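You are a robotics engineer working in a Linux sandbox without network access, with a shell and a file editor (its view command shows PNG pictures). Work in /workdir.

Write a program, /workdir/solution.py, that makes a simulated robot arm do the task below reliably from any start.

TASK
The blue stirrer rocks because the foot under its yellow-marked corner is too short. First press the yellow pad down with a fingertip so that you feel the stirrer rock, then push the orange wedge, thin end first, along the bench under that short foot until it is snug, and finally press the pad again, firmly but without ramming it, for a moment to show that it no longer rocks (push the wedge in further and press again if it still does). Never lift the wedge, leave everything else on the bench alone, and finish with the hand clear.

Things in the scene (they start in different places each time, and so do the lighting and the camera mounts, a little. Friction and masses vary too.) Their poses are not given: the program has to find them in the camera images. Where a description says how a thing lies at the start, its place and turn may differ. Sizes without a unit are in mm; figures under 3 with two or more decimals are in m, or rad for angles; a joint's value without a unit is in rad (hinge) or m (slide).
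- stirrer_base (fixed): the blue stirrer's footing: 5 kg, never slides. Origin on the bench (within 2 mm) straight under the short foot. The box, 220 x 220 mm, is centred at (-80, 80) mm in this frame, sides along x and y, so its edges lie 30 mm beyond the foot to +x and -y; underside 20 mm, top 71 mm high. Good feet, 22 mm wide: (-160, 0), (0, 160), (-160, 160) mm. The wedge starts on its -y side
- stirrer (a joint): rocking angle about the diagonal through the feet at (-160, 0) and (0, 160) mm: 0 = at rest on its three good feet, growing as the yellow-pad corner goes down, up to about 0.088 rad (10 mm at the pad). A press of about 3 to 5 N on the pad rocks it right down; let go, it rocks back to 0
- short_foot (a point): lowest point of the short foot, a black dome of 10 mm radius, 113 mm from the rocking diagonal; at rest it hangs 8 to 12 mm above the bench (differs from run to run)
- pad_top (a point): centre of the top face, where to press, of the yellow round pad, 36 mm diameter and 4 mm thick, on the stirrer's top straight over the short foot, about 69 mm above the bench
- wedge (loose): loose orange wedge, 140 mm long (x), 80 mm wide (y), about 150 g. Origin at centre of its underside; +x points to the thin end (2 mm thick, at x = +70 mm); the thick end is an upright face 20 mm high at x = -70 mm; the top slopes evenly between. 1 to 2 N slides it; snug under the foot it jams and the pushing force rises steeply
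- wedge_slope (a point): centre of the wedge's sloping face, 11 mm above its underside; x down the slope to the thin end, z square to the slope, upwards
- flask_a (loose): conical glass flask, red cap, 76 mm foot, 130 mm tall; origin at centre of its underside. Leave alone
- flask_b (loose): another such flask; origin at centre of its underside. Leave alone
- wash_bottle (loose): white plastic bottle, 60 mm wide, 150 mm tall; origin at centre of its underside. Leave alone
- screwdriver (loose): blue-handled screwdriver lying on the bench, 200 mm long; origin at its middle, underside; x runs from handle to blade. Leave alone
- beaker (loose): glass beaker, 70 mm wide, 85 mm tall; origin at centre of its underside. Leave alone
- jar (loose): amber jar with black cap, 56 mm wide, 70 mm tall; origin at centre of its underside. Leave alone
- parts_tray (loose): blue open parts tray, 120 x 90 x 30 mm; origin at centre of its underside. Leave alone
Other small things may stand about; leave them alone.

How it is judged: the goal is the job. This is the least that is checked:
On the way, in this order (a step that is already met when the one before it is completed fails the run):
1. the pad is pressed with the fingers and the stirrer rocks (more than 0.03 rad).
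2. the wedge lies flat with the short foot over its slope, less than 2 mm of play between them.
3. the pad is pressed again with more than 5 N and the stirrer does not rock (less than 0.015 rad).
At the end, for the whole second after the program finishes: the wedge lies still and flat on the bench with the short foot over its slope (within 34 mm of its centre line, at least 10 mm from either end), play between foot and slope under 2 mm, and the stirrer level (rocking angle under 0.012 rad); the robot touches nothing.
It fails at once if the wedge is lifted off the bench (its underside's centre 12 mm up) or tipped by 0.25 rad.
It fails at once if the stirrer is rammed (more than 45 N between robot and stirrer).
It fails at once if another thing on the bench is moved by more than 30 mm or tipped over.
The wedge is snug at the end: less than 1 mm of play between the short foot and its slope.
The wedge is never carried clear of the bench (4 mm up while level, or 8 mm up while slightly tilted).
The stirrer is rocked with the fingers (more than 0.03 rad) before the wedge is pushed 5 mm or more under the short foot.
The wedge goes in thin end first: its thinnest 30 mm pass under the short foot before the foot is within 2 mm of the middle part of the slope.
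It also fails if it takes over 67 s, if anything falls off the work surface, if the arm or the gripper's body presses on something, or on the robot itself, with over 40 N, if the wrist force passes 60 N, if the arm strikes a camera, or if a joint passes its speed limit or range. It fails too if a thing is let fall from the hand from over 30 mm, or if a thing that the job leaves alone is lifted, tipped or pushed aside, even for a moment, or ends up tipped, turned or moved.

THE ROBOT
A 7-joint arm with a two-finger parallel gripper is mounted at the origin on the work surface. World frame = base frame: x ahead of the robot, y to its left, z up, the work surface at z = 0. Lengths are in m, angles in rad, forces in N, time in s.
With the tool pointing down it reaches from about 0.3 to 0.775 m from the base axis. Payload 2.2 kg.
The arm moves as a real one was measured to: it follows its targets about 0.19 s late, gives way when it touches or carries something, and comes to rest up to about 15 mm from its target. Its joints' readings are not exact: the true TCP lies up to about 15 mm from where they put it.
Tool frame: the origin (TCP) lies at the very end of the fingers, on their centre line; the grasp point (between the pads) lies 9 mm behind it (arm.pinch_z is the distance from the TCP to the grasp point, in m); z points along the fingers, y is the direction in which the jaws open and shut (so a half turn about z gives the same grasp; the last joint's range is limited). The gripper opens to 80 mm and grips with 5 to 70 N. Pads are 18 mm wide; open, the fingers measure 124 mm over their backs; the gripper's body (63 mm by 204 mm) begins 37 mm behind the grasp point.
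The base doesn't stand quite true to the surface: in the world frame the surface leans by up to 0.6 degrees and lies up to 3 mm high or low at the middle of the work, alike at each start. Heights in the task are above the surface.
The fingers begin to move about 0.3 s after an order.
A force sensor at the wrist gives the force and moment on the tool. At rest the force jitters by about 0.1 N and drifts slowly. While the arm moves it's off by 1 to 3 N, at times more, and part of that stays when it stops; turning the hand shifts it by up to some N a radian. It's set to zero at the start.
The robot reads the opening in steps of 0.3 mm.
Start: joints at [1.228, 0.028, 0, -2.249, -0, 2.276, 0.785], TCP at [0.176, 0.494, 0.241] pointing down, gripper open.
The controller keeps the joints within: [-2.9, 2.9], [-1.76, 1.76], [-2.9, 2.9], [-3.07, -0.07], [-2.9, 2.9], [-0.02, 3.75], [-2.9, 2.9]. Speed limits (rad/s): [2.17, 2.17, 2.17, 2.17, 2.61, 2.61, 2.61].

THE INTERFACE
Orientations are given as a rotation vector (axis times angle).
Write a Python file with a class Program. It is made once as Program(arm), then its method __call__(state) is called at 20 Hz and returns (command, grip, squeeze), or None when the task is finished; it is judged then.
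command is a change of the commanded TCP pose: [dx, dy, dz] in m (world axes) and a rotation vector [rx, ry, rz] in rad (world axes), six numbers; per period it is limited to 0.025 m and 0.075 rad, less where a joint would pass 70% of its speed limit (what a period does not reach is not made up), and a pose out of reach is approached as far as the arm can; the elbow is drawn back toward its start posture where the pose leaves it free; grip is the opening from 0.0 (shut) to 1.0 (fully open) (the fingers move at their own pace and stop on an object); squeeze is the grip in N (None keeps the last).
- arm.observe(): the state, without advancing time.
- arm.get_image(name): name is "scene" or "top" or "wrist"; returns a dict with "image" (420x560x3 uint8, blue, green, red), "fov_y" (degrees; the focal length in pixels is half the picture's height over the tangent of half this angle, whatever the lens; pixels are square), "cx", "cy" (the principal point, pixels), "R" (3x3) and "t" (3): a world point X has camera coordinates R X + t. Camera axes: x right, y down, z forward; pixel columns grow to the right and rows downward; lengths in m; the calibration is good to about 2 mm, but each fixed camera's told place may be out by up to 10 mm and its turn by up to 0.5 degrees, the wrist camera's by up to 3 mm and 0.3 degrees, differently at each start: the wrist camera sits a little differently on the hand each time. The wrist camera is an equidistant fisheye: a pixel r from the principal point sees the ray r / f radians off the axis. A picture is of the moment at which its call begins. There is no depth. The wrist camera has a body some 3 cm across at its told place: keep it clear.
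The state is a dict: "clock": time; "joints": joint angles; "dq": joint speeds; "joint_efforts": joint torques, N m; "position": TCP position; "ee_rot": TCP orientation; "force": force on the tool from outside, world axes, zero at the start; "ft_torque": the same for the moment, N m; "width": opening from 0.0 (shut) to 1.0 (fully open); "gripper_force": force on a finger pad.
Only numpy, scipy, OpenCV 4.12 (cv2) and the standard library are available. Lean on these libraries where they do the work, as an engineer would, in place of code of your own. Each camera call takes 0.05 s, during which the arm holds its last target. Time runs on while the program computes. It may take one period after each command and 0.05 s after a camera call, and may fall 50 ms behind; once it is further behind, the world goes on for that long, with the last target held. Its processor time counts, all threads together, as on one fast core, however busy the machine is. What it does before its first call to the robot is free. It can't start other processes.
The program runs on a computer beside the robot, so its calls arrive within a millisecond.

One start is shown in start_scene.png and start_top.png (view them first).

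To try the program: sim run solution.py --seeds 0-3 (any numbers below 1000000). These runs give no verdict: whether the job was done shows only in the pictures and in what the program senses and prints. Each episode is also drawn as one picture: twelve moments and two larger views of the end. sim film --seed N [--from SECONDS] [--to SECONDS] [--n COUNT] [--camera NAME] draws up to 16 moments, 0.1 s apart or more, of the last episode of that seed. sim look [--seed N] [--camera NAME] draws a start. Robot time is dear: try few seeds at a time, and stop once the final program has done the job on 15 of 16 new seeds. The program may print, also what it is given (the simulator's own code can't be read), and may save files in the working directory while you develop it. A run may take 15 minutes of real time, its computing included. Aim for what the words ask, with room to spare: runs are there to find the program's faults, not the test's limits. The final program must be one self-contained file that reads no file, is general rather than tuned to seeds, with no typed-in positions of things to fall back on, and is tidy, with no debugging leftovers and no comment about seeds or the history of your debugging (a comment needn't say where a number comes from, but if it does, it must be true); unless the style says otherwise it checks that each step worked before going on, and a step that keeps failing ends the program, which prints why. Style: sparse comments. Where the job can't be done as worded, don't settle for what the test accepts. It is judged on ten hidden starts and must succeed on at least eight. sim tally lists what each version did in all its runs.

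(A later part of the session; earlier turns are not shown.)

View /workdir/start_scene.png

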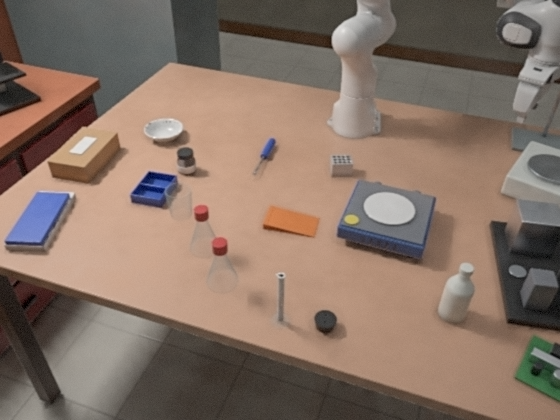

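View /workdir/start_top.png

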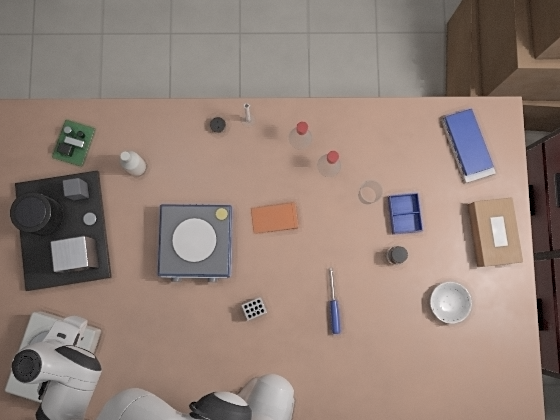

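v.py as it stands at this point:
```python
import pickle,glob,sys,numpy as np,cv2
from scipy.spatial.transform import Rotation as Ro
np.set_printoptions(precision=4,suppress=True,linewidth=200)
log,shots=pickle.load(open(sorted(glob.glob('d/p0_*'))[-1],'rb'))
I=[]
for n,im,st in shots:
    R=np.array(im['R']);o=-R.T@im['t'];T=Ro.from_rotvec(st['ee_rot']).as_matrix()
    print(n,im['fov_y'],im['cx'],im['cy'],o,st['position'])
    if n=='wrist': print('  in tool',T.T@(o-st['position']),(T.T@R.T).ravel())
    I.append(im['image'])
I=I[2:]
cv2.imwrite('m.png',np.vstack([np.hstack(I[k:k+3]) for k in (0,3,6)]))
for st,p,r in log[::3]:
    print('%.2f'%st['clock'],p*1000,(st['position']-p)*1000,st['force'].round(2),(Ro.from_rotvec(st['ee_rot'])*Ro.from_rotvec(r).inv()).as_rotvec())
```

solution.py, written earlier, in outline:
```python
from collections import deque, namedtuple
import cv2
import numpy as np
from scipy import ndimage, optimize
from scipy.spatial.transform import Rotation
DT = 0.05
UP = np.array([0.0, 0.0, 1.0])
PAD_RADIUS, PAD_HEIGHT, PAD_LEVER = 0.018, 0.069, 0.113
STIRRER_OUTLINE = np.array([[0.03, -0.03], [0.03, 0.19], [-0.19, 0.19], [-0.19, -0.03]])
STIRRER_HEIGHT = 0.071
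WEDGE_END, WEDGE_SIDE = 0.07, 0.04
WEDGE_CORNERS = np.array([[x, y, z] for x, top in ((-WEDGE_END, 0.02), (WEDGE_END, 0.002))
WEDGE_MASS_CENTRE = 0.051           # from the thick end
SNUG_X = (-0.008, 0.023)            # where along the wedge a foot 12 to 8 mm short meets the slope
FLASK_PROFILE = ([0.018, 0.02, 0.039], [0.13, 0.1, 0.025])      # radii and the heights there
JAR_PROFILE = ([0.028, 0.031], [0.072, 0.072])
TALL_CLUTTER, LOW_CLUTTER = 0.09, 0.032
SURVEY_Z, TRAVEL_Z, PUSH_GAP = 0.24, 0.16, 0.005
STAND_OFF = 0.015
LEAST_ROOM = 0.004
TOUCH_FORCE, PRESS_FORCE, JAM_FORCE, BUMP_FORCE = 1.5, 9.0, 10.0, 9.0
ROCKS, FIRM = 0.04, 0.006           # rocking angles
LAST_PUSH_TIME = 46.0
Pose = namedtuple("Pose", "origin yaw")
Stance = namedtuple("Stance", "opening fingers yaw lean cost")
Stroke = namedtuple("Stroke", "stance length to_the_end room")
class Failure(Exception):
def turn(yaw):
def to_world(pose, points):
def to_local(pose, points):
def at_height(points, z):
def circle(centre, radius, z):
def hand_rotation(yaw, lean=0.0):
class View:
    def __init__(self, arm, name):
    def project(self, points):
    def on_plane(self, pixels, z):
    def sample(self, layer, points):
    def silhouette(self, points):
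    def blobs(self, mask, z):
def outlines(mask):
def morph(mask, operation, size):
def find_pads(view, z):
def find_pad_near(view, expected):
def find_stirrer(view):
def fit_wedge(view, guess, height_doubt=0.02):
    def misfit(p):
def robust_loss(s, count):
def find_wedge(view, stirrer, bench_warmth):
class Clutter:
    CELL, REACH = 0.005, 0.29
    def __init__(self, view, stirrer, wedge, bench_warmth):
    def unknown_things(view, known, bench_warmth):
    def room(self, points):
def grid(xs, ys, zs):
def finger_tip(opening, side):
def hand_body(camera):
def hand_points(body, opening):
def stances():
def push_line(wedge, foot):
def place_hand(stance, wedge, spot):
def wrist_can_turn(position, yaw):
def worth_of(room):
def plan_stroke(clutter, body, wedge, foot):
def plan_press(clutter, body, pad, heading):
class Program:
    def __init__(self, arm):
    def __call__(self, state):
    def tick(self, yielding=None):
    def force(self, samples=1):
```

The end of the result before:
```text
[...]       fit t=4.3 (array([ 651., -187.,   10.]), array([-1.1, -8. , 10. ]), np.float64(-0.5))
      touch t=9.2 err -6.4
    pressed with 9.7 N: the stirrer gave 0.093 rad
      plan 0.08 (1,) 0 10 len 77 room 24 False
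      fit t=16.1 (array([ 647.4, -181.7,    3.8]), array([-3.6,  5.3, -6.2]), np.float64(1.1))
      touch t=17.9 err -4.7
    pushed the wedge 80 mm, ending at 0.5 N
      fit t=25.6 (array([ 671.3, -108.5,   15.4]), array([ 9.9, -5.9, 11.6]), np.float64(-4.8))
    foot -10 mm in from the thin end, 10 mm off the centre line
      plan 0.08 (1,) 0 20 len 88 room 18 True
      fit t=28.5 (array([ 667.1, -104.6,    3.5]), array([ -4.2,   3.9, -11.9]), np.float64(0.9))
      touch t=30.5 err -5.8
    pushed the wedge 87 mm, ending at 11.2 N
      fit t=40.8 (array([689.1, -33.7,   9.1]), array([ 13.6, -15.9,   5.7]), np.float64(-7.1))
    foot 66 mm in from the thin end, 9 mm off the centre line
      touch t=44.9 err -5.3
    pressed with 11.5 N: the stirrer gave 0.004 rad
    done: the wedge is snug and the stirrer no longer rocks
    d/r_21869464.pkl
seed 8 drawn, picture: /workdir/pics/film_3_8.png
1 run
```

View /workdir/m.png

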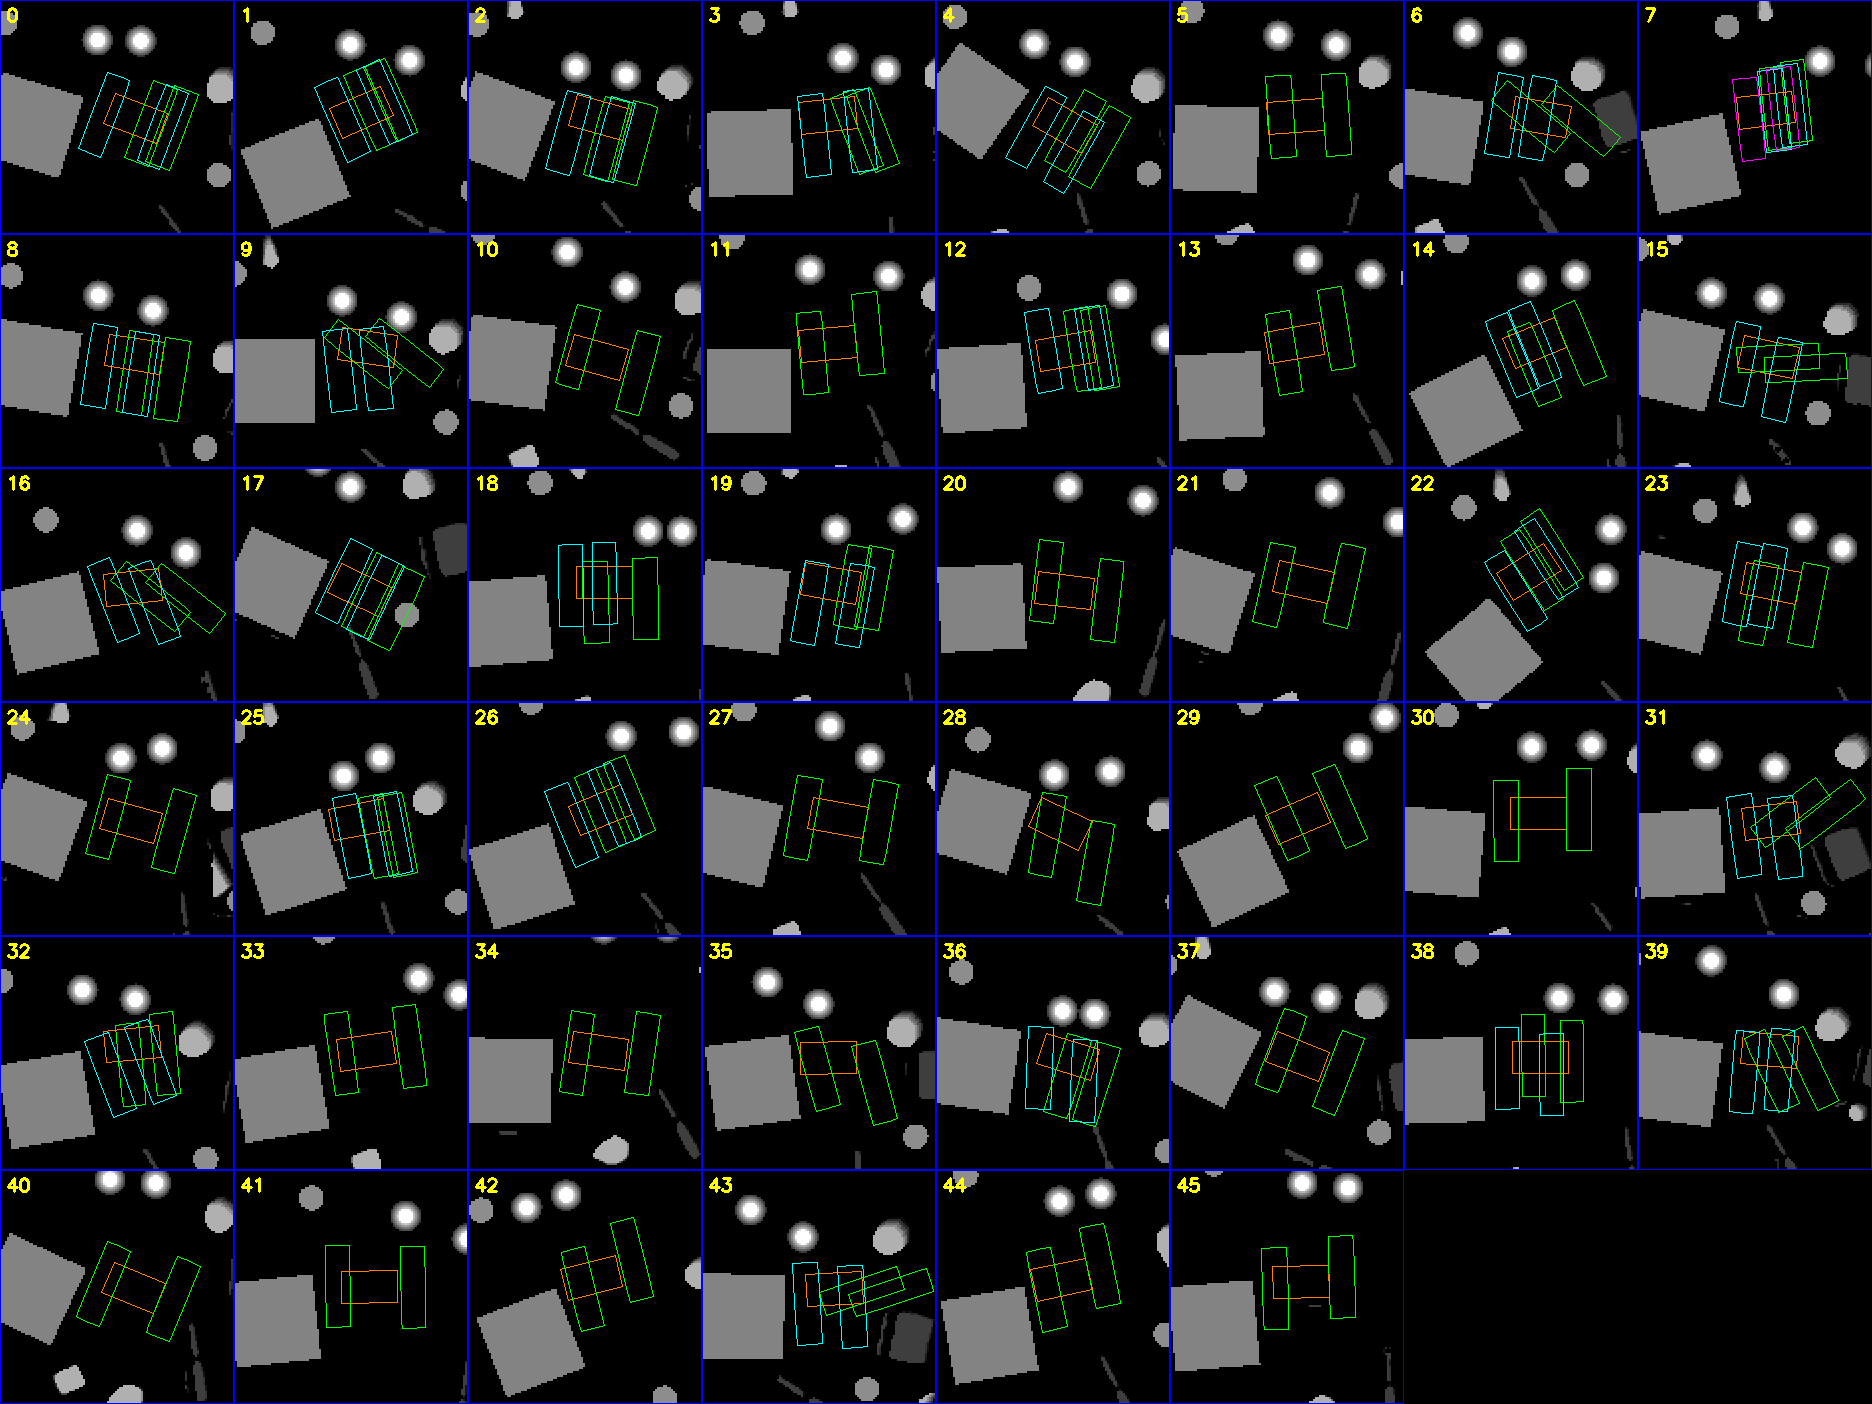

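View /workdir/pics/film_3_8.png

```bash
cd /workdir; cat > v.py <<'E'
import pickle,glob,sys,numpy as np,cv2
import solution as S
np.set_printoptions(precision=1,suppress=True,linewidth=200)
log,shots=pickle.load(open(sys.argv[1],'rb'))
class A:
    def __init__(s,im): s.im=im
    def get_image(s,n): return s.im
I=[]
for n,im,st,fit in shots:
    v=S.View(A(im),n); o=im['image'].copy()
    if fit and fit[1]:
        C=S.to_world(S.Pose(*fit[1]),S.WEDGE_CORNERS)
        for a,b in((1,3),(3,7),(7,5),(5,1),(0,2),(0,4),(2,6)):
            for p in v.project(np.linspace(C[a],C[b],14)): cv2.circle(o,tuple(np.round(p).astype(int)),0,(0,255,0),-1)
    cv2.putText(o,'%.1f'%st['clock'],(5,410),0,0.6,(0,255,255),2); I.append(o)
I=I[1:]
while len(I)%3: I.append(I[0]*0)
cv2.imwrite('m.png',np.vstack([np.hstack(I[k:k+3]) for k in range(0,len(I),3)]))
if len(sys.argv)>2:
  for st,g,p in log[::int(sys.argv[4])]:
    if float(sys.argv[2])<st['clock']<float(sys.argv[3]): print('%.2f'%st['clock'],st['position']*1000,(st['position']-g)*1000,(p-g)*1000,st['force'])
E
python3 v.py d/r_21869464.pkl 6 49 4
```

View /workdir/m.png

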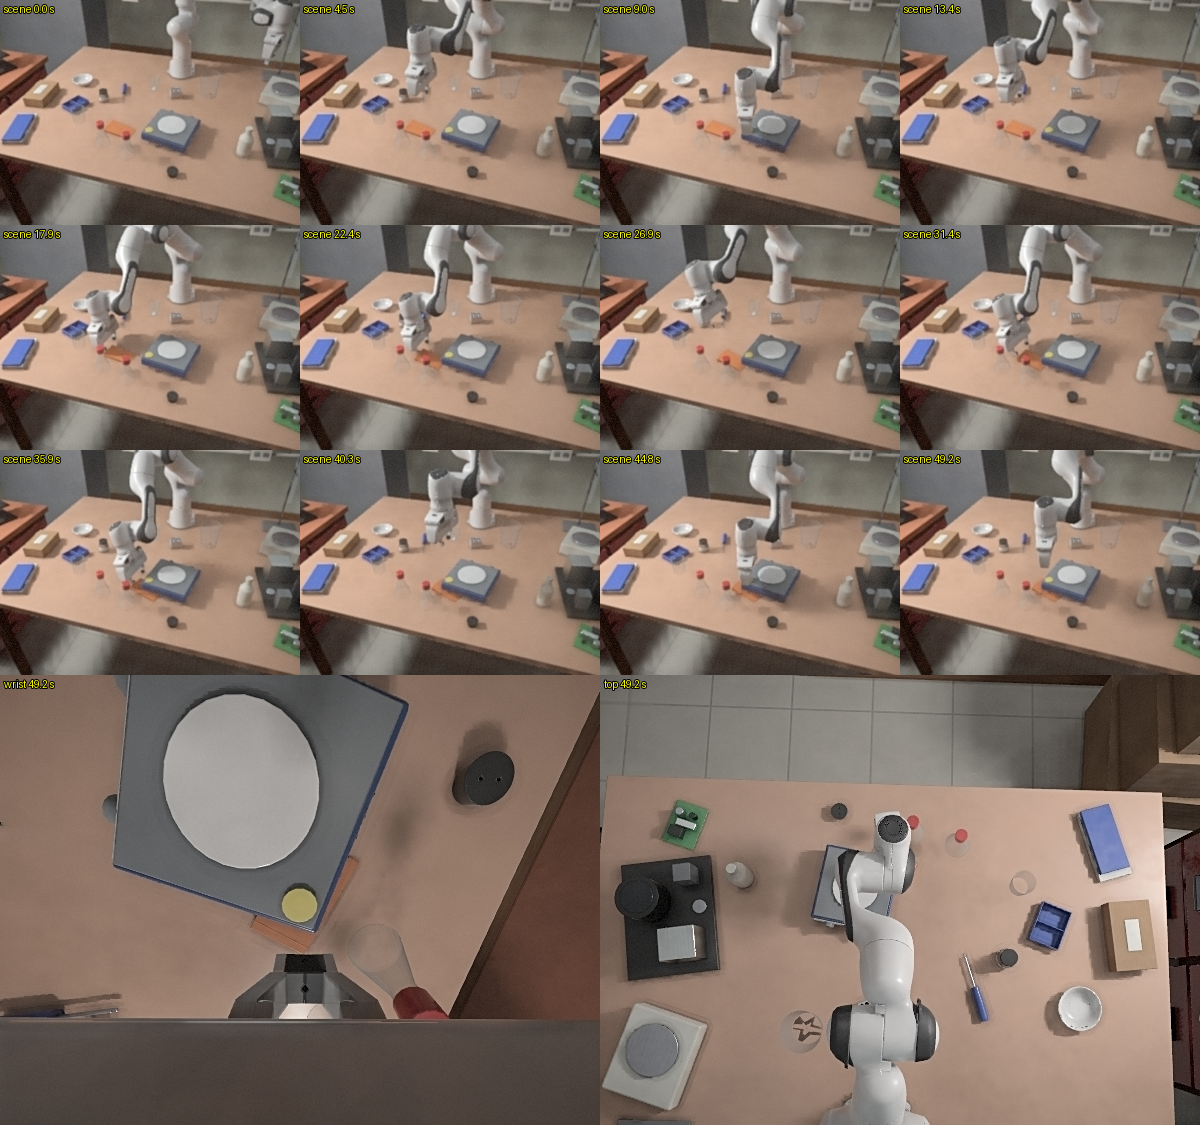

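```text
6.05 [677.9 -28.3 163.7] [-2.  -2.3 31.2] [ 6.  -1.9 -2.3] [ 0.1 -0.8  0.4]
6.25 [679.6 -26.7 140.5] [-1.1 -2.7 33.8] [ 6.  -1.9 -2.3] [ 0.3 -0.   0.5]
6.45 [679.8 -24.9 111.5] [-1.2 -1.8 16.5] [ 6.1 -1.8 -2.9] [ 0.9  0.2 -0.3]
6.65 [679.4 -23.8  93.6] [-1.6 -0.7 -1.4] [ 6.8 -1.3 -3.4] [ 0.3 -0.1 -0.6]
6.85 [681.4 -23.5  92.5] [ 0.4 -0.4 -2.5] [ 7.1 -1.1 -2. ] [ 0.3 -0.1  0. ]
7.05 [683.6 -23.5  94.6] [ 2.6 -0.3 -0.4] [ 6.1 -0.9 -1.5] [ 0.8  0.4 -0.1]
7.25 [683.7 -23.4  94.7] [ 2.7 -0.3 -0.3] [ 4.8 -0.8 -1.4] [ 0.6  0.  -0.2]
7.45 [683.7 -23.3  94.7] [ 2.7 -0.2  0.5] [ 3.4 -0.7 -1.3] [ 0.7  0.3 -0.3]
7.65 [683.7 -23.3  94.7] [ 2.7 -0.2  3.7] [ 2.1 -0.6 -1.3] [ 0.5  0.1 -0. ]
7.85 [683.3 -23.3  94. ] [ 2.3 -0.2  6.3] [ 0.8 -0.4 -1.3] [0.6 0.2 0.1]
8.05 [681.8 -23.3  91.2] [ 0.8 -0.2  6.6] [ 0.2 -0.3 -1.3] [ 0.7 -0.1  0.3]
8.25 [680.8 -23.3  87.7] [-0.2 -0.1  6.3] [ 0.1 -0.2 -1.3] [ 0.6 -0.2 -0.3]
8.45 [680.5 -23.2  84.5] [-0.5 -0.   6.3] [ 0.3 -0.2 -1.3] [0.4 0.3 0.1]
8.65 [680.3 -23.1  81.4] [-0.7 -0.   6.4] [ 0.6 -0.2 -1.3] [0.6 0.1 0.1]
8.85 [680.1 -23.1  78.1] [-0.9 -0.   6.3] [ 1.  -0.2 -1.3] [ 0.8  0.1 -0.1]
9.05 [679.9 -23.1  74.9] [-1.1  0.   6.3] [ 1.5 -0.2 -1.3] [ 0.8  0.1 -0.1]
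9.25 [679.8 -23.2  72.5] [-1.2 -0.1  7.5] [ 1.8 -0.2 -1.3] [-0.5  0.   2.2]
9.45 [679.8 -23.2  72.3] [-1.2 -0.1 11.3] [ 1.8 -0.2 -1.3] [-0.5 -0.1  3.1]
9.65 [680.3 -23.9  70.7] [-0.7 -0.7 13.7] [ 1.8 -0.2 -1.3] [-0.1 -0.4  3.7]
9.85 [681.1 -25.   68. ] [ 0.1 -1.9 15. ] [ 1.8 -0.2 -1.3] [ 1.3 -1.   4.4]
10.05 [681.8 -26.   65.8] [ 0.8 -2.9 16.8] [ 1.8 -0.2 -1.3] [ 1.8 -1.3  5. ]
10.25 [682.5 -27.   63.5] [ 1.5 -3.9 18.5] [ 1.8 -0.2 -1.3] [ 2.5 -1.7  5.9]
10.45 [683.  -27.6  62.1] [ 2.  -4.5 19.1] [ 1.8 -0.2 -1.3] [-0.9 -1.7  9.3]
10.65 [683.  -27.6  62.1] [ 2.  -4.5 19.1] [ 1.8 -0.2 -1.3] [-0.9 -1.8  9.4]
10.85 [683.  -27.6  62.1] [ 2.  -4.5 19.1] [ 1.8 -0.2 -1.3] [-0.8 -1.8  9.5]
11.05 [683.  -27.6  62.1] [ 2.  -4.5 19.1] [ 1.8 -0.2 -1.3] [-0.7 -1.9  9.5]
11.25 [683.  -27.6  62.1] [ 2.  -4.5 17.3] [ 1.8 -0.2 -1.3] [-0.6 -1.8  9.5]
11.45 [683.  -27.6  62.1] [ 2.  -4.5  6. ] [ 1.1  1.5 -1.3] [-1.2 -1.7  9.1]
11.65 [683.2 -27.5  62.5] [ 2.2 -4.4 -8.9] [ 1.1  1.5 -1.3] [-2.6 -2.3  4.1]
11.85 [684.6 -25.4  66. ] [  3.6  -2.2 -16.8] [ 0.6  1.8 -1.3] [-1.  -0.3  1.7]
12.05 [686.9 -21.6  76.3] [  5.9   1.6 -17.2] [-1.8  1.6 -0. ] [ 1.  -0.  -0.3]
12.25 [687.8 -21.2  85.5] [  6.8   2.  -54.4] [-1.8  1.6 -0. ] [ 0.7 -0.5 -1. ]
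12.45 [687.7 -20.7 120. ] [  6.7   2.4 -49.9] [-1.8  1.6 -0. ] [ 1.2 -0.7  0.1]
12.65 [686.9 -20.5 165.2] [12.6 21.2 -4.7] [-3.   0.9  1.2] [0.1 0.3 1.8]
12.85 [682.3 -33.8 174.1] [24.9 54.1  4.1] [-3.   0.9  1.2] [1.1 1.  0.6]
13.05 [666.5 -78.9 166.9] [31.1 69.1 -3.1] [-3.   0.9  1.2] [ 1.1 -0.  -0.9]
13.25 [ 644.8 -143.4  165.9] [31.3 64.8 -4. ] [-3.   0.9  1.2] [ 0.7  0.5 -0.4]
13.45 [ 621.1 -208.1  167.2] [24.5 46.3 -2.8] [-3.   0.9  1.2] [-0.  -0.8  0.4]
13.65 [ 599.2 -256.8  166.7] [ 9.3 16.1 -3.3] [-3.   0.9  1.2] [-0.  -0.7 -0. ]
13.85 [ 586.8 -279.2  166.2] [-3.  -6.3 -3.8] [-2.4  2.9  3.1] [-0.3 -1.   0.2]
14.05 [ 588.3 -276.2  166.9] [-1.6 -3.2 -3.1] [-1.   5.2  4.8] [-0.2  0.3 -0.6]
14.25 [ 591.4 -270.3  168.8] [ 1.5  2.6 -0.4] [-1.3  4.8  5.8] [ 0.4  0.3 -0.4]
14.45 [ 591.9 -269.6  169.8] [ 2.   3.3 17.5] [-2.1  3.5  6. ] [ 0.5 -0.1 -0.3]
14.65 [ 589.4 -270.4  165.2] [-0.4  2.6 43.4] [-2.1  3.5  6. ] [ 0.4 -0.1  0.6]
14.85 [ 586.3 -269.3  140.7] [-3.6  3.6 52.1] [-2.1  3.5  6. ] [-0.3  0.1 -0.6]
15.05 [ 585.6 -268.3  104.6] [-4.3  4.7 41.2] [-2.1  3.5  6. ] [ 0.1  0.2 -0.4]
15.25 [ 584.  -267.2   74.6] [-5.9  5.7 18. ] [-0.8  2.3  4.7] [ 0.4  0.  -1.2]
15.45 [ 582.9 -266.9   62. ] [-6.9  6.   5.4] [ 1.7 -0.2  2.2] [-0.1  0.4 -0.6]
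15.65 [ 586.  -269.3   62.3] [-3.9  3.7  5.7] [ 4.  -2.5 -0.3] [ 0.5  0.2 -0.2]
15.85 [ 588.9 -271.5   61.4] [-1.   1.5  4.9] [ 5.  -3.6 -2.8] [ 0.6 -0.4  0. ]
16.10 [ 590.5 -272.5   57.6] [0.8 0.1 3.6] [ 5.  -4.  -4.2] [ 0.1  0.3 -0.4]
16.30 [ 590.3 -272.5   54.7] [ 2.  -1.9 15.9] [ 4.8 -4.1 -4.2] [-0.1 -0.1 -0. ]
16.50 [ 589.6 -271.4   43.9] [ 2.8 -3.  22.1] [ 4.8 -4.1 -4.2] [ 0.2  0.3 -0.1]
16.70 [ 587.7 -268.9   25.2] [ 1.5 -1.3  8.9] [ 4.5 -3.9 -5.2] [ 0.3  0.3 -0.4]
16.90 [ 586.  -267.1   13.6] [-0.3  0.5 -2.8] [ 4.4 -4.  -5.1] [ 0.   0.2 -0.8]
17.10 [ 586.6 -267.6   13.3] [ 0.4  0.  -0.6] [ 4.4 -4.1 -4.6] [0.4 0.2 0.1]
17.30 [ 587.  -268.3   13.7] [ 0.8 -0.6  3. ] [ 4.  -3.9 -4.6] [ 0.3  0.1 -0.2]
17.50 [ 586.5 -268.1   11.6] [ 0.2 -0.4  4. ] [ 3.8 -3.6 -4.6] [ 0.  -0.3 -0.1]
17.70 [ 585.9 -267.6    8. ] [-0.4  0.   3.6] [ 3.9 -3.6 -4.6] [-0.   0.4 -0.2]
17.90 [ 585.8 -267.5    5.6] [-0.5  0.2 -0.8] [ 4.2 -3.6 -0. ] [-1.4  0.6  2.6]
18.10 [ 587.1 -268.1    6.7] [ 0.9 -0.5 -3.1] [ 4.1 -3.6 -0.2] [ 0.3  0.1 -0.3]
18.30 [ 589.  -268.8    8.3] [ 2.7 -1.2 -2.3] [ 3.  -3.1  0.2] [ 0.5  0.1 -0.2]
18.50 [ 589.2 -268.9    8.5] [ 2.9 -1.3 -2.1] [ 1.6 -2.5  1.3] [ 0.5  0.3 -0.5]
18.70 [ 589.1 -269.     8.6] [ 2.9 -1.4 -2. ] [ 0.1 -1.8  2.3] [ 0.6  0.1 -0.4]
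18.90 [ 589.3 -269.2    9. ] [ 3.  -1.5 -1.6] [-1.3 -1.   3.2] [ 0.3  0.2 -0.3]
19.10 [ 589.7 -269.4    9.9] [ 3.4 -1.7 -0.7] [-3.  -0.2  3.7] [ 0.1  0.1 -0.2]
19.30 [ 588.7 -268.9   10.3] [ 2.5 -1.2 -0.3] [-4.5  0.5  3.9] [ 0.3  0.1 -0. ]
19.50 [ 587.  -268.    10.6] [ 0.2 -3.3  0. ] [-5.2  0.8  4. ] [ 0.2  0.1 -0.2]
19.70 [ 586.  -265.5   10.9] [-1.4 -4.7  0.3] [-5.1  0.7  3.8] [ 0.1  0.6 -0. ]
19.90 [ 586.3 -261.7   11. ] [-1.8 -4.9  0.4] [-4.7  0.7  3.6] [0.  0.1 0. ]
20.10 [ 587.  -258.2   10.9] [-1.9 -5.3  0.3] [-4.2  0.6  3.5] [ 0.   0.1 -0.1]
20.30 [ 587.8 -254.9   10.7] [-1.8 -5.9  0.1] [-3.8  0.5  3.4] [ 0.2 -0.3 -0. ]
20.50 [ 588.7 -251.5   10.6] [-1.8 -8.  -0. ] [-3.5  0.5  3.4] [-0.1 -0.5 -0.1]
20.70 [ 589.7 -247.6   10.6] [ -2. -11.  -0.] [-3.4  0.4  3.4] [ 0.1 -0.6 -0.3]
20.90 [ 591.4 -240.7   10.5] [ -1.6 -11.   -0.1] [-3.5  0.5  3.4] [ 0.3 -0.3 -0.1]
21.10 [ 592.8 -233.3   10.5] [ -1.4 -10.5  -0.1] [-3.7  0.5  3.4] [-0.4 -0.2 -0.2]
21.30 [ 593.9 -226.4   10.5] [ -1.6 -10.5  -0.1] [-3.9  0.5  3.5] [ 0.1 -0.3 -0.2]
21.50 [ 594.8 -219.6   10.5] [ -1.9 -10.5  -0.1] [-3.9  0.5  3.6] [-0.  -0.7 -0.5]
21.70 [ 595.9 -212.6   10.4] [ -2.  -10.5  -0.1] [-3.9  0.5  3.6] [-0.3 -0.4 -0.3]
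21.90 [ 597.2 -205.7   10.4] [ -2.  -10.4  -0.1] [-3.9  0.5  3.7] [-0.3 -0.4 -0.1]
22.10 [ 598.4 -198.8   10.4] [ -1.9 -10.4  -0.1] [-3.8  0.5  3.8] [-0.4 -0.5 -0.4]
22.30 [ 599.7 -191.9   10.4] [ -1.9 -10.4  -0.2] [-3.8  0.5  3.9] [-0.1 -0.6 -0.3]
22.50 [ 600.9 -185.    10.4] [ -1.9 -10.4  -0.2] [-3.7  0.5  3.9] [ 0.5 -0.2 -0.8]
22.70 [ 602.1 -178.1   10.4] [-1.3 -6.9 -0.1] [-3.7  0.5  4. ] [ 0.2 -0.5 -0.8]
22.90 [ 603.  -173.    10.5] [ 0.   0.8 -0.1] [-3.7  0.5  4.1] [ 0.4 -0.4 -0.3]
23.10 [ 603.  -172.9   10.8] [ 2.2 12.9  0.2] [-3.6  0.5  4.1] [0.2 0.2 0.1]
23.30 [ 601.4 -179.5   11.4] [1.1 9.  0.8] [-3.8 -0.8  3.8] [ 0.1  0.  -0.3]
23.50 [ 599.2 -186.9   11.5] [-1.1  1.6 -0.4] [-3.5 -2.5  3.3] [ 0.4 -0.1 -0.1]
23.70 [ 599.1 -188.3   12.1] [ -1.3   0.2 -25.8] [-3.2 -2.7  3.1] [-0.2  0.2 -0.7]
23.90 [ 604.6 -190.8   26.7] [  4.3  -2.3 -57.3] [-3.2 -2.7  3.1] [ 0.3 -0.4 -1.4]
24.10 [ 610.3 -192.    68.7] [  9.9  -3.5 -63.6] [-3.2 -2.7  3.1] [ 0.3 -0.6 -0.6]
24.30 [ 611.9 -192.6  123.1] [ 11.5  -4.1 -41.9] [-3.2 -2.7  3.1] [ 0.7 -0.8  0.2]
24.50 [ 609.9 -192.   164.1] [  1.6 -14.9 -16. ] [-3.2 -2.7  3.1] [-0.   0.4  0.9]
24.70 [ 610.3 -186.7  180.4] [-36.7 -65.4 -48.9] [-3.2 -2.7  3.1] [-1.3 -2.7 -2.1]
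24.90 [ 637.  -138.5  215. ] [-26.3 -40.8 -35. ] [-3.2 -2.7  3.1] [ 0.8 -0.8  0.5]
25.10 [662.7 -86.3 252.8] [-0.6 11.4  2.8] [-2.  -3.2  3.7] [1.9 3.  1.4]
25.30 [663.2 -91.6 255.6] [-0.1  6.   5.6] [-2.3 -5.7  1.2] [0.5 0.1 0.2]
25.50 [ 661.4 -101.7  252.6] [-0.7 -1.8  4.4] [-1.6 -5.  -0.7] [ 0.5  0.4 -0.3]
25.82 [ 660.6 -103.6  249.2] [18.6 34.4 31.4] [-1.3 -4.4 -0.8] [0.9 1.1 0.8]
26.02 [ 647.3 -127.2  228.8] [29.1 55.7 46.9] [-1.3 -4.4 -0.8] [2.2 2.2 1.3]
26.22 [ 618.3 -185.7  189.3] [ 4.3  5.4 13.9] [-1.3 -4.1 -1.4] [-0.4 -1.  -1.6]
26.42 [ 604.9 -211.3  170.6] [ -9.  -20.3  -4.7] [ 0.9 -1.6 -1. ] [-0.6 -1.6 -1.2]
26.62 [ 611.3 -197.8  171.9] [-2.6 -6.8 -3.5] [3.  0.9 1.1] [ 0.6  0.7 -0.7]
26.82 [ 614.2 -191.1  172.6] [ 0.3 -0.1  0.3] [3.2 1.8 2.6] [ 0.1  0.7 -0.5]
27.02 [ 614.5 -191.1  172.8] [ 0.6 -0.1 21.6] [3.1 1.7 3.2] [ 0.1  0.2 -0.3]
27.22 [ 614.9 -191.9  164.5] [ 1.  -0.9 45.1] [3.1 1.7 3.2] [ 0.3 -0.3  0.3]
27.42 [ 614.1 -191.3  134.7] [ 0.2 -0.2 47.1] [3.1 1.7 3.2] [0.6 0.4 0. ]
27.62 [ 613.  -190.5   99.2] [-0.9  0.5 32.6] [3.1 1.7 3.2] [ 0.3  0.1 -0.6]
27.82 [ 611.  -189.3   73.3] [-3.   1.7  9.8] [4.  1.2 1.4] [ 0.7  0.2 -1.4]
28.02 [ 610.8 -188.5   65.2] [-3.1  2.6  1.7] [ 5.7  0.  -0.2] [-0.1  0.3 -0.6]
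28.22 [ 613.4 -189.3   66.3] [-0.5  1.7  2.9] [ 6.5 -1.  -1.4] [-0.3 -0.1  0. ]
28.42 [ 614.7 -190.4   66.1] [0.9 0.6 3.3] [ 6.2 -1.5 -2.8] [ 0.   0.1 -0.3]
28.67 [ 614.4 -190.8   63.8] [ 1.6 -0.8 12.2] [ 5.9 -1.7 -3.5] [ 0.1  0.2 -0.1]
28.87 [ 613.9 -190.4   56. ] [ 2.7 -1.9 22.3] [ 5.9 -1.7 -3.5] [ 0.4  0.3 -0.1]
29.07 [ 612.1 -188.9   38.5] [ 2.1 -1.6 18.8] [ 5.9 -1.7 -3.5] [ 0.2 -0.3 -0.4]
29.27 [ 609.5 -187.    21.3] [-0.2  0.2  3.7] [ 5.8 -1.7 -4.9] [-0.1  0.2 -0.6]
29.47 [ 609.4 -186.4   14.6] [-0.3  0.8 -3. ] [ 6.1 -2.1 -4.1] [ 0.1  0.2 -0.9]
29.67 [ 611.1 -187.1   15.8] [1.3 0.  1.4] [ 5.7 -2.2 -4.1] [ 0.2 -0.2 -0.4]
29.87 [ 610.9 -187.3   15.3] [ 1.2 -0.1  4.1] [ 5.  -2.2 -4.1] [ 0.1 -0.4 -0.2]
30.07 [ 610.2 -187.1   12.1] [0.5 0.  4.2] [ 4.6 -2.2 -4.1] [0.  0.1 0.1]
30.27 [ 609.6 -186.9    8.5] [-0.1  0.3  3.8] [ 4.6 -2.3 -4.1] [ 0.2 -0.  -0.6]
30.47 [ 609.4 -186.7    5.7] [-0.3  0.4 -0.2] [ 4.7 -2.5  0. ] [-0.8  0.2  2.3]
30.67 [ 610.3 -187.     6.4] [ 0.6  0.2 -2.7] [ 4.7 -2.6 -0.1] [ 0.3  0.3 -0.4]
30.87 [ 612.4 -187.6    8.2] [ 2.7 -0.5 -2.6] [ 3.7 -2.5  0. ] [ 0.2  0.4 -0.5]
31.07 [ 612.9 -187.8    8.7] [ 3.2 -0.6 -2. ] [ 2.1 -2.2  1. ] [ 0.1 -0.  -0.5]
31.27 [ 613.  -188.     8.9] [ 3.3 -0.8 -1.8] [ 0.5 -1.8  1.9] [ 0.1 -0.  -0.7]
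31.47 [ 613.1 -188.2    9.2] [ 3.4 -1.  -1.5] [-1.2 -1.4  2.7] [ 0.1 -0.1 -0.7]
31.67 [ 613.3 -188.4    9.7] [ 3.6 -1.2 -1. ] [-2.9 -0.8  3.4] [ 0.2  0.2 -0.5]
31.87 [ 612.6 -188.1   10.3] [ 2.9 -0.9 -0.5] [-4.5 -0.2  3.7] [ 0.2 -0.4 -0.6]
32.07 [ 610.8 -187.4   10.7] [ 0.9 -2.3 -0. ] [-5.5 -0.   3.8] [ 0.2 -0.1 -0.5]
32.27 [ 609.5 -185.8   11.1] [-0.8 -4.6  0.3] [-5.5 -0.   3.7] [ 0.3 -0.2 -0.4]
32.47 [ 609.3 -182.    11.2] [-1.3 -4.8  0.5] [-5.2 -0.1  3.4] [-0.1 -0.3 -0.7]
32.67 [ 609.6 -178.3   11. ] [-1.5 -5.1  0.3] [-4.7 -0.1  3.2] [-0.3  0.4 -0.3]
32.87 [ 610.  -175.    10.9] [-1.4 -5.7  0.1] [-4.2 -0.2  3.2] [ 0.3 -0.3 -0.7]
33.07 [ 610.5 -171.6   10.8] [-1.4 -7.1  0. ] [-3.9 -0.2  3.1] [-0.2  0.1 -0.4]
33.27 [ 611.1 -168.2   10.6] [ -1.4 -10.7  -0.1] [-3.6 -0.2  3.2] [ 0.  -0.8 -0.6]
33.47 [ 612.  -162.3   10.5] [ -1.2 -11.8  -0.2] [-3.5 -0.2  3.3] [ 0.1 -0.5 -0.3]
33.67 [ 613.  -154.9   10.5] [ -0.9 -11.3  -0.2] [-3.6 -0.2  3.4] [ 0.1 -0.3 -0.5]
33.87 [ 613.7 -147.8   10.5] [ -0.9 -11.1  -0.2] [-3.7 -0.2  3.5] [ 0.4 -0.6 -0.3]
34.07 [ 614.2 -141.    10.5] [ -1.1 -11.3  -0.2] [-3.7 -0.2  3.6] [-0.  -0.6 -0.6]
34.27 [ 614.7 -134.1   10.5] [ -1.2 -11.3  -0.2] [-3.7 -0.2  3.7] [-0.1 -0.5 -0.3]
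34.47 [ 615.4 -127.1   10.5] [ -1.2 -11.4  -0.2] [-3.6 -0.2  3.8] [ 0.2 -0.5 -0.3]
34.67 [ 616.  -120.3   10.5] [-0.9 -8.5 -0.2] [-3.5 -0.2  3.9] [ 0.2 -0.3 -0.9]
34.87 [ 616.5 -115.4   10.6] [-0.9 -7.7 -0.2] [-3.5 -0.2  4. ] [-0.2 -0.5 -0.7]
35.07 [ 616.7 -111.9   10.6] [-1.  -8.1 -0.1] [-3.4 -0.2  4.1] [ 0.  -0.4 -0.4]
35.27 [ 617.1 -108.2   10.6] [-1.  -8.3 -0.1] [-3.2 -0.2  4.1] [ 0.2 -0.4 -0.5]
35.47 [ 617.6 -104.1   10.6] [-0.9 -8.3 -0.1] [-3.2 -0.3  4.2] [-0.1 -0.3 -0.6]
35.67 [ 618.1 -100.1   10.6] [-0.8 -8.2 -0.1] [-3.2 -0.3  4.3] [ 0.1 -0.4 -0.5]
35.87 [618.5 -96.2  10.6] [-0.8 -8.3 -0.1] [-3.2 -0.3  4.3] [ 0.2 -0.8 -0.8]
36.07 [618.8 -94.3  10.6] [ -0.9 -10.4  -0.2] [-3.2 -0.3  4.4] [-0.2 -2.  -0.7]
36.27 [619.  -93.1  10.5] [ -1.1 -13.2  -0.2] [-3.3 -0.2  4.5] [-0.3 -2.9 -0.7]
36.47 [619.1 -91.8  10.5] [ -1.3 -15.8  -0.2] [-3.4 -0.2  4.6] [-0.7 -4.2 -1.1]
36.67 [619.3 -90.6  10.5] [ -1.6 -18.6  -0.2] [-3.5 -0.2  4.7] [-0.9 -5.6 -0.9]
36.87 [619.4 -89.5  10.5] [ -1.8 -21.5  -0.2] [-3.6 -0.2  4.8] [-1.  -6.6 -0.7]
37.07 [619.5 -88.3  10.5] [ -2.1 -24.3  -0.2] [-3.7 -0.2  4.9] [-0.9 -8.1 -0.9]
37.27 [619.6 -87.2  10.5] [ -2.4 -27.2  -0.3] [-3.9 -0.2  5.1] [-1.3 -9.4 -0.9]
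37.47 [619.7 -86.2  10.5] [ -2.6 -29.2  -0.3] [-4.  -0.2  5.2] [ -1.4 -10.7  -1.2]
37.67 [619.8 -85.4  10.5] [ -2.5 -27.8  -0.3] [-4.1 -0.2  5.3] [ -1.5 -11.2  -1.6]
37.87 [619.8 -85.5  10.5] [ -1.3 -15.8  -0.3] [-4.2 -0.2  5.4] [ -1.4 -10.2  -1.9]
38.07 [619.7 -86.   10.5] [ 0.4  1.7 -0.3] [-4.2 -0.2  5.4] [-0.  -5.  -1.4]
38.27 [619.5 -87.9  10.6] [ 1.4 11.8 -0.1] [-4.2 -0.2  5.4] [ 0.2  0.5 -0.5]
38.47 [618.6 -96.4  11.4] [0.5 4.  0.7] [-4.4 -1.6  5.2] [ 0.2 -0.4 -0.5]
38.67 [ 617.4 -102.    11.3] [-0.7 -1.6 -4. ] [-4.3 -1.5  4.9] [ 0.2 -0.1 -0.3]
38.87 [ 617.6 -102.1   13.2] [ -0.5  -1.7 -33.1] [-4.2 -1.2  4.8] [ 0.3 -0.1 -1.1]
39.07 [ 621.1 -102.    34.3] [  3.   -1.6 -58.8] [-4.2 -1.2  4.8] [ 0.3  0.4 -1.3]
39.27 [ 626.6 -103.1   80.4] [  8.5  -2.8 -59.4] [-4.2 -1.2  4.8] [ 0.6 -0.6 -0.7]
39.47 [ 628.  -103.5  133. ] [  9.9  -3.2 -37.7] [-4.2 -1.2  4.8] [ 1.2 -0.3 -1.3]
39.67 [ 626.1 -102.6  171.1] [  0.2  -9.3 -16.8] [-4.2 -1.2  4.8] [ 0.1 -0.   0.9]
39.87 [ 625.7 -100.6  187.4] [-34.3 -38.2 -55.5] [-4.2 -1.2  4.8] [-1.3 -1.8 -2.2]
40.07 [647.4 -71.5 228.8] [-20.4 -16.1 -26.6] [-4.2 -1.2  4.8] [ 2.8  0.2 -0.4]
40.27 [665.6 -40.3 263.2] [-2.2 15.1  7.8] [-2.2 -2.8  4.7] [0.9 2.  1.4]
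40.47 [665.3 -51.4 262.8] [-2.5  3.9  7.4] [-1.2 -5.1  2.2] [ 0.3 -0.1 -0.2]
40.67 [664.1 -59.9 258.2] [-3.7 -4.5  2.8] [ 0.5 -3.9  0.1] [ 0.1 -0.2 -0.1]
40.92 [665.1 -58.6 255.3] [ -7.6 -13.2  30.3] [ 1.4 -2.8 -0.3] [ 0.4 -0.3  0.4]
41.12 [666.8 -50.2 238.7] [-13.3 -20.2  60.6] [ 1.4 -2.8 -0.3] [-0.3 -0.4  1.7]
41.32 [674.7 -35.4 192.6] [-6.9 -8.2 23.5] [ 2.  -2.1 -0.9] [ 0.3  0.6 -1.2]
41.52 [676.2 -27.8 163.2] [-5.4 -0.7 -6. ] [ 4.5 -0.9 -1. ] [ 0.4  0.3 -1.5]
41.72 [680.7 -27.  166.2] [-0.9  0.2 -2.9] [ 6.  -1.   1.2] [ 0.5 -0.   0.1]
41.92 [684.6 -27.6 170.5] [ 2.9 -0.4  1.3] [ 5.1 -0.9  1.2] [ 0.6 -0.3 -0.1]
42.17 [684.8 -28.2 170.4] [ 3.1 -1.4  8.2] [ 3.5 -0.5  0.4] [ 0.5 -0.1  0.1]
42.37 [684.2 -28.2 167.9] [ 2.6 -2.6 29.3] [ 3.1 -0.4  0.3] [ 0.6 -0.1  0.8]
42.57 [683.2 -27.2 150.2] [ 1.6 -3.  38.6] [ 3.1 -0.4  0.3] [ 0.5 -0.4  0.6]
42.77 [682.6 -25.7 120.6] [ 1.  -2.5 25.6] [ 3.1 -0.4  0.3] [0.3 0.  0.2]
42.97 [681.7 -24.9  98.2] [ 0.2 -1.6  4. ] [ 2.8  0.5 -2. ] [ 0.9  0.2 -1.1]
43.17 [681.4 -24.5  92.8] [-0.2 -1.3 -1.3] [ 2.9  1.2 -1.8] [ 0.5 -0.1  0.2]
43.37 [681.6 -23.8  92.8] [ 0.1 -0.5  1.8] [ 2.9  1.6 -1.8] [ 0.6 -0.2 -0.3]
43.57 [681.7 -23.3  92.6] [ 0.2 -0.1  4.9] [ 2.8  1.7 -1.8] [ 0.6 -0.2 -0.1]
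43.77 [681.8 -23.1  90.8] [0.2 0.1 6.2] [ 2.7  1.7 -1.8] [0.7 0.2 0.1]
43.97 [681.6 -23.1  87.2] [0.  0.1 5.9] [ 2.7  1.6 -1.8] [ 0.3 -0.2  0.2]
44.17 [681.4 -23.2  83.7] [-0.2  0.   5.6] [ 2.7  1.6 -1.8] [0.5 0.2 0.2]
44.37 [681.2 -23.2  80.6] [-0.4 -0.   5.7] [ 2.9  1.6 -1.8] [0.7 0.5 0.1]
44.57 [681.  -23.2  77.5] [-0.6  0.   5.7] [ 3.1  1.6 -1.8] [ 0.8 -0.  -0.2]
44.77 [680.8 -23.2  74.3] [-0.8  0.1  5.7] [ 3.5  1.6 -1.8] [ 0.8 -0.1  0.6]
44.97 [680.7 -23.2  72.8] [-0.8  0.   8.1] [ 3.6  1.6 -1.8] [-1.8 -0.2  4. ]
45.17 [680.7 -23.2  72.8] [-0.8  0.  12. ] [ 3.6  1.6 -1.8] [-1.8 -0.1  4.6]
45.37 [680.7 -23.2  72.6] [-0.9  0.  15.9] [ 3.6  1.6 -1.8] [-2.3 -0.1  6.6]
45.57 [680.7 -23.2  72.5] [-0.9 -0.  19.8] [ 3.6  1.6 -1.8] [-3.4 -0.2  9. ]
45.77 [680.7 -23.2  72.4] [-0.9 -0.  19.7] [ 3.6  1.6 -1.8] [-4.1 -0.1 10.5]
45.97 [680.7 -23.2  72.4] [-0.9 -0.  19.7] [ 3.6  1.6 -1.8] [-4.5 -0.1 10.9]
46.17 [680.7 -23.2  72.4] [-0.9 -0.  19.7] [ 3.6  1.6 -1.8] [-4.3 -0.2 11.2]
46.37 [680.7 -23.2  72.4] [-0.9 -0.  19.7] [ 3.6  1.6 -1.8] [-4.4 -0.1 11.3]
46.57 [680.7 -23.2  72.4] [-0.9 -0.  11.3] [ 3.7  1.6 -1.8] [-4.6  0.  11.6]
46.77 [680.8 -23.2  72.7] [-0.7  0.  -3.8] [ 3.8  1.6 -1.8] [-4.6  0.   7.5]
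46.97 [681.7 -23.1  73.7] [  0.1   0.1 -11.2] [ 3.8  1.6 -1.8] [ 0.2  0.4 -0.1]
47.17 [685.1 -23.2  78.4] [  3.5   0.  -36.1] [ 3.4  1.5 -0.5] [ 1.  -0.4 -0.2]
47.37 [689.1 -23.5  97.6] [  7.6  -0.3 -62.8] [ 3.4  1.5 -0.5] [ 1.  -0.3 -1.7]
47.57 [691.5 -23.9 144.4] [ 10.   -0.6 -24.7] [2.8 1.6 0.1] [ 0.8 -0.   0.4]
47.77 [691.3 -23.4 172.7] [ 9.8 -0.2  3.6] [0.3 1.8 0.9] [0.5 0.1 0.9]
```

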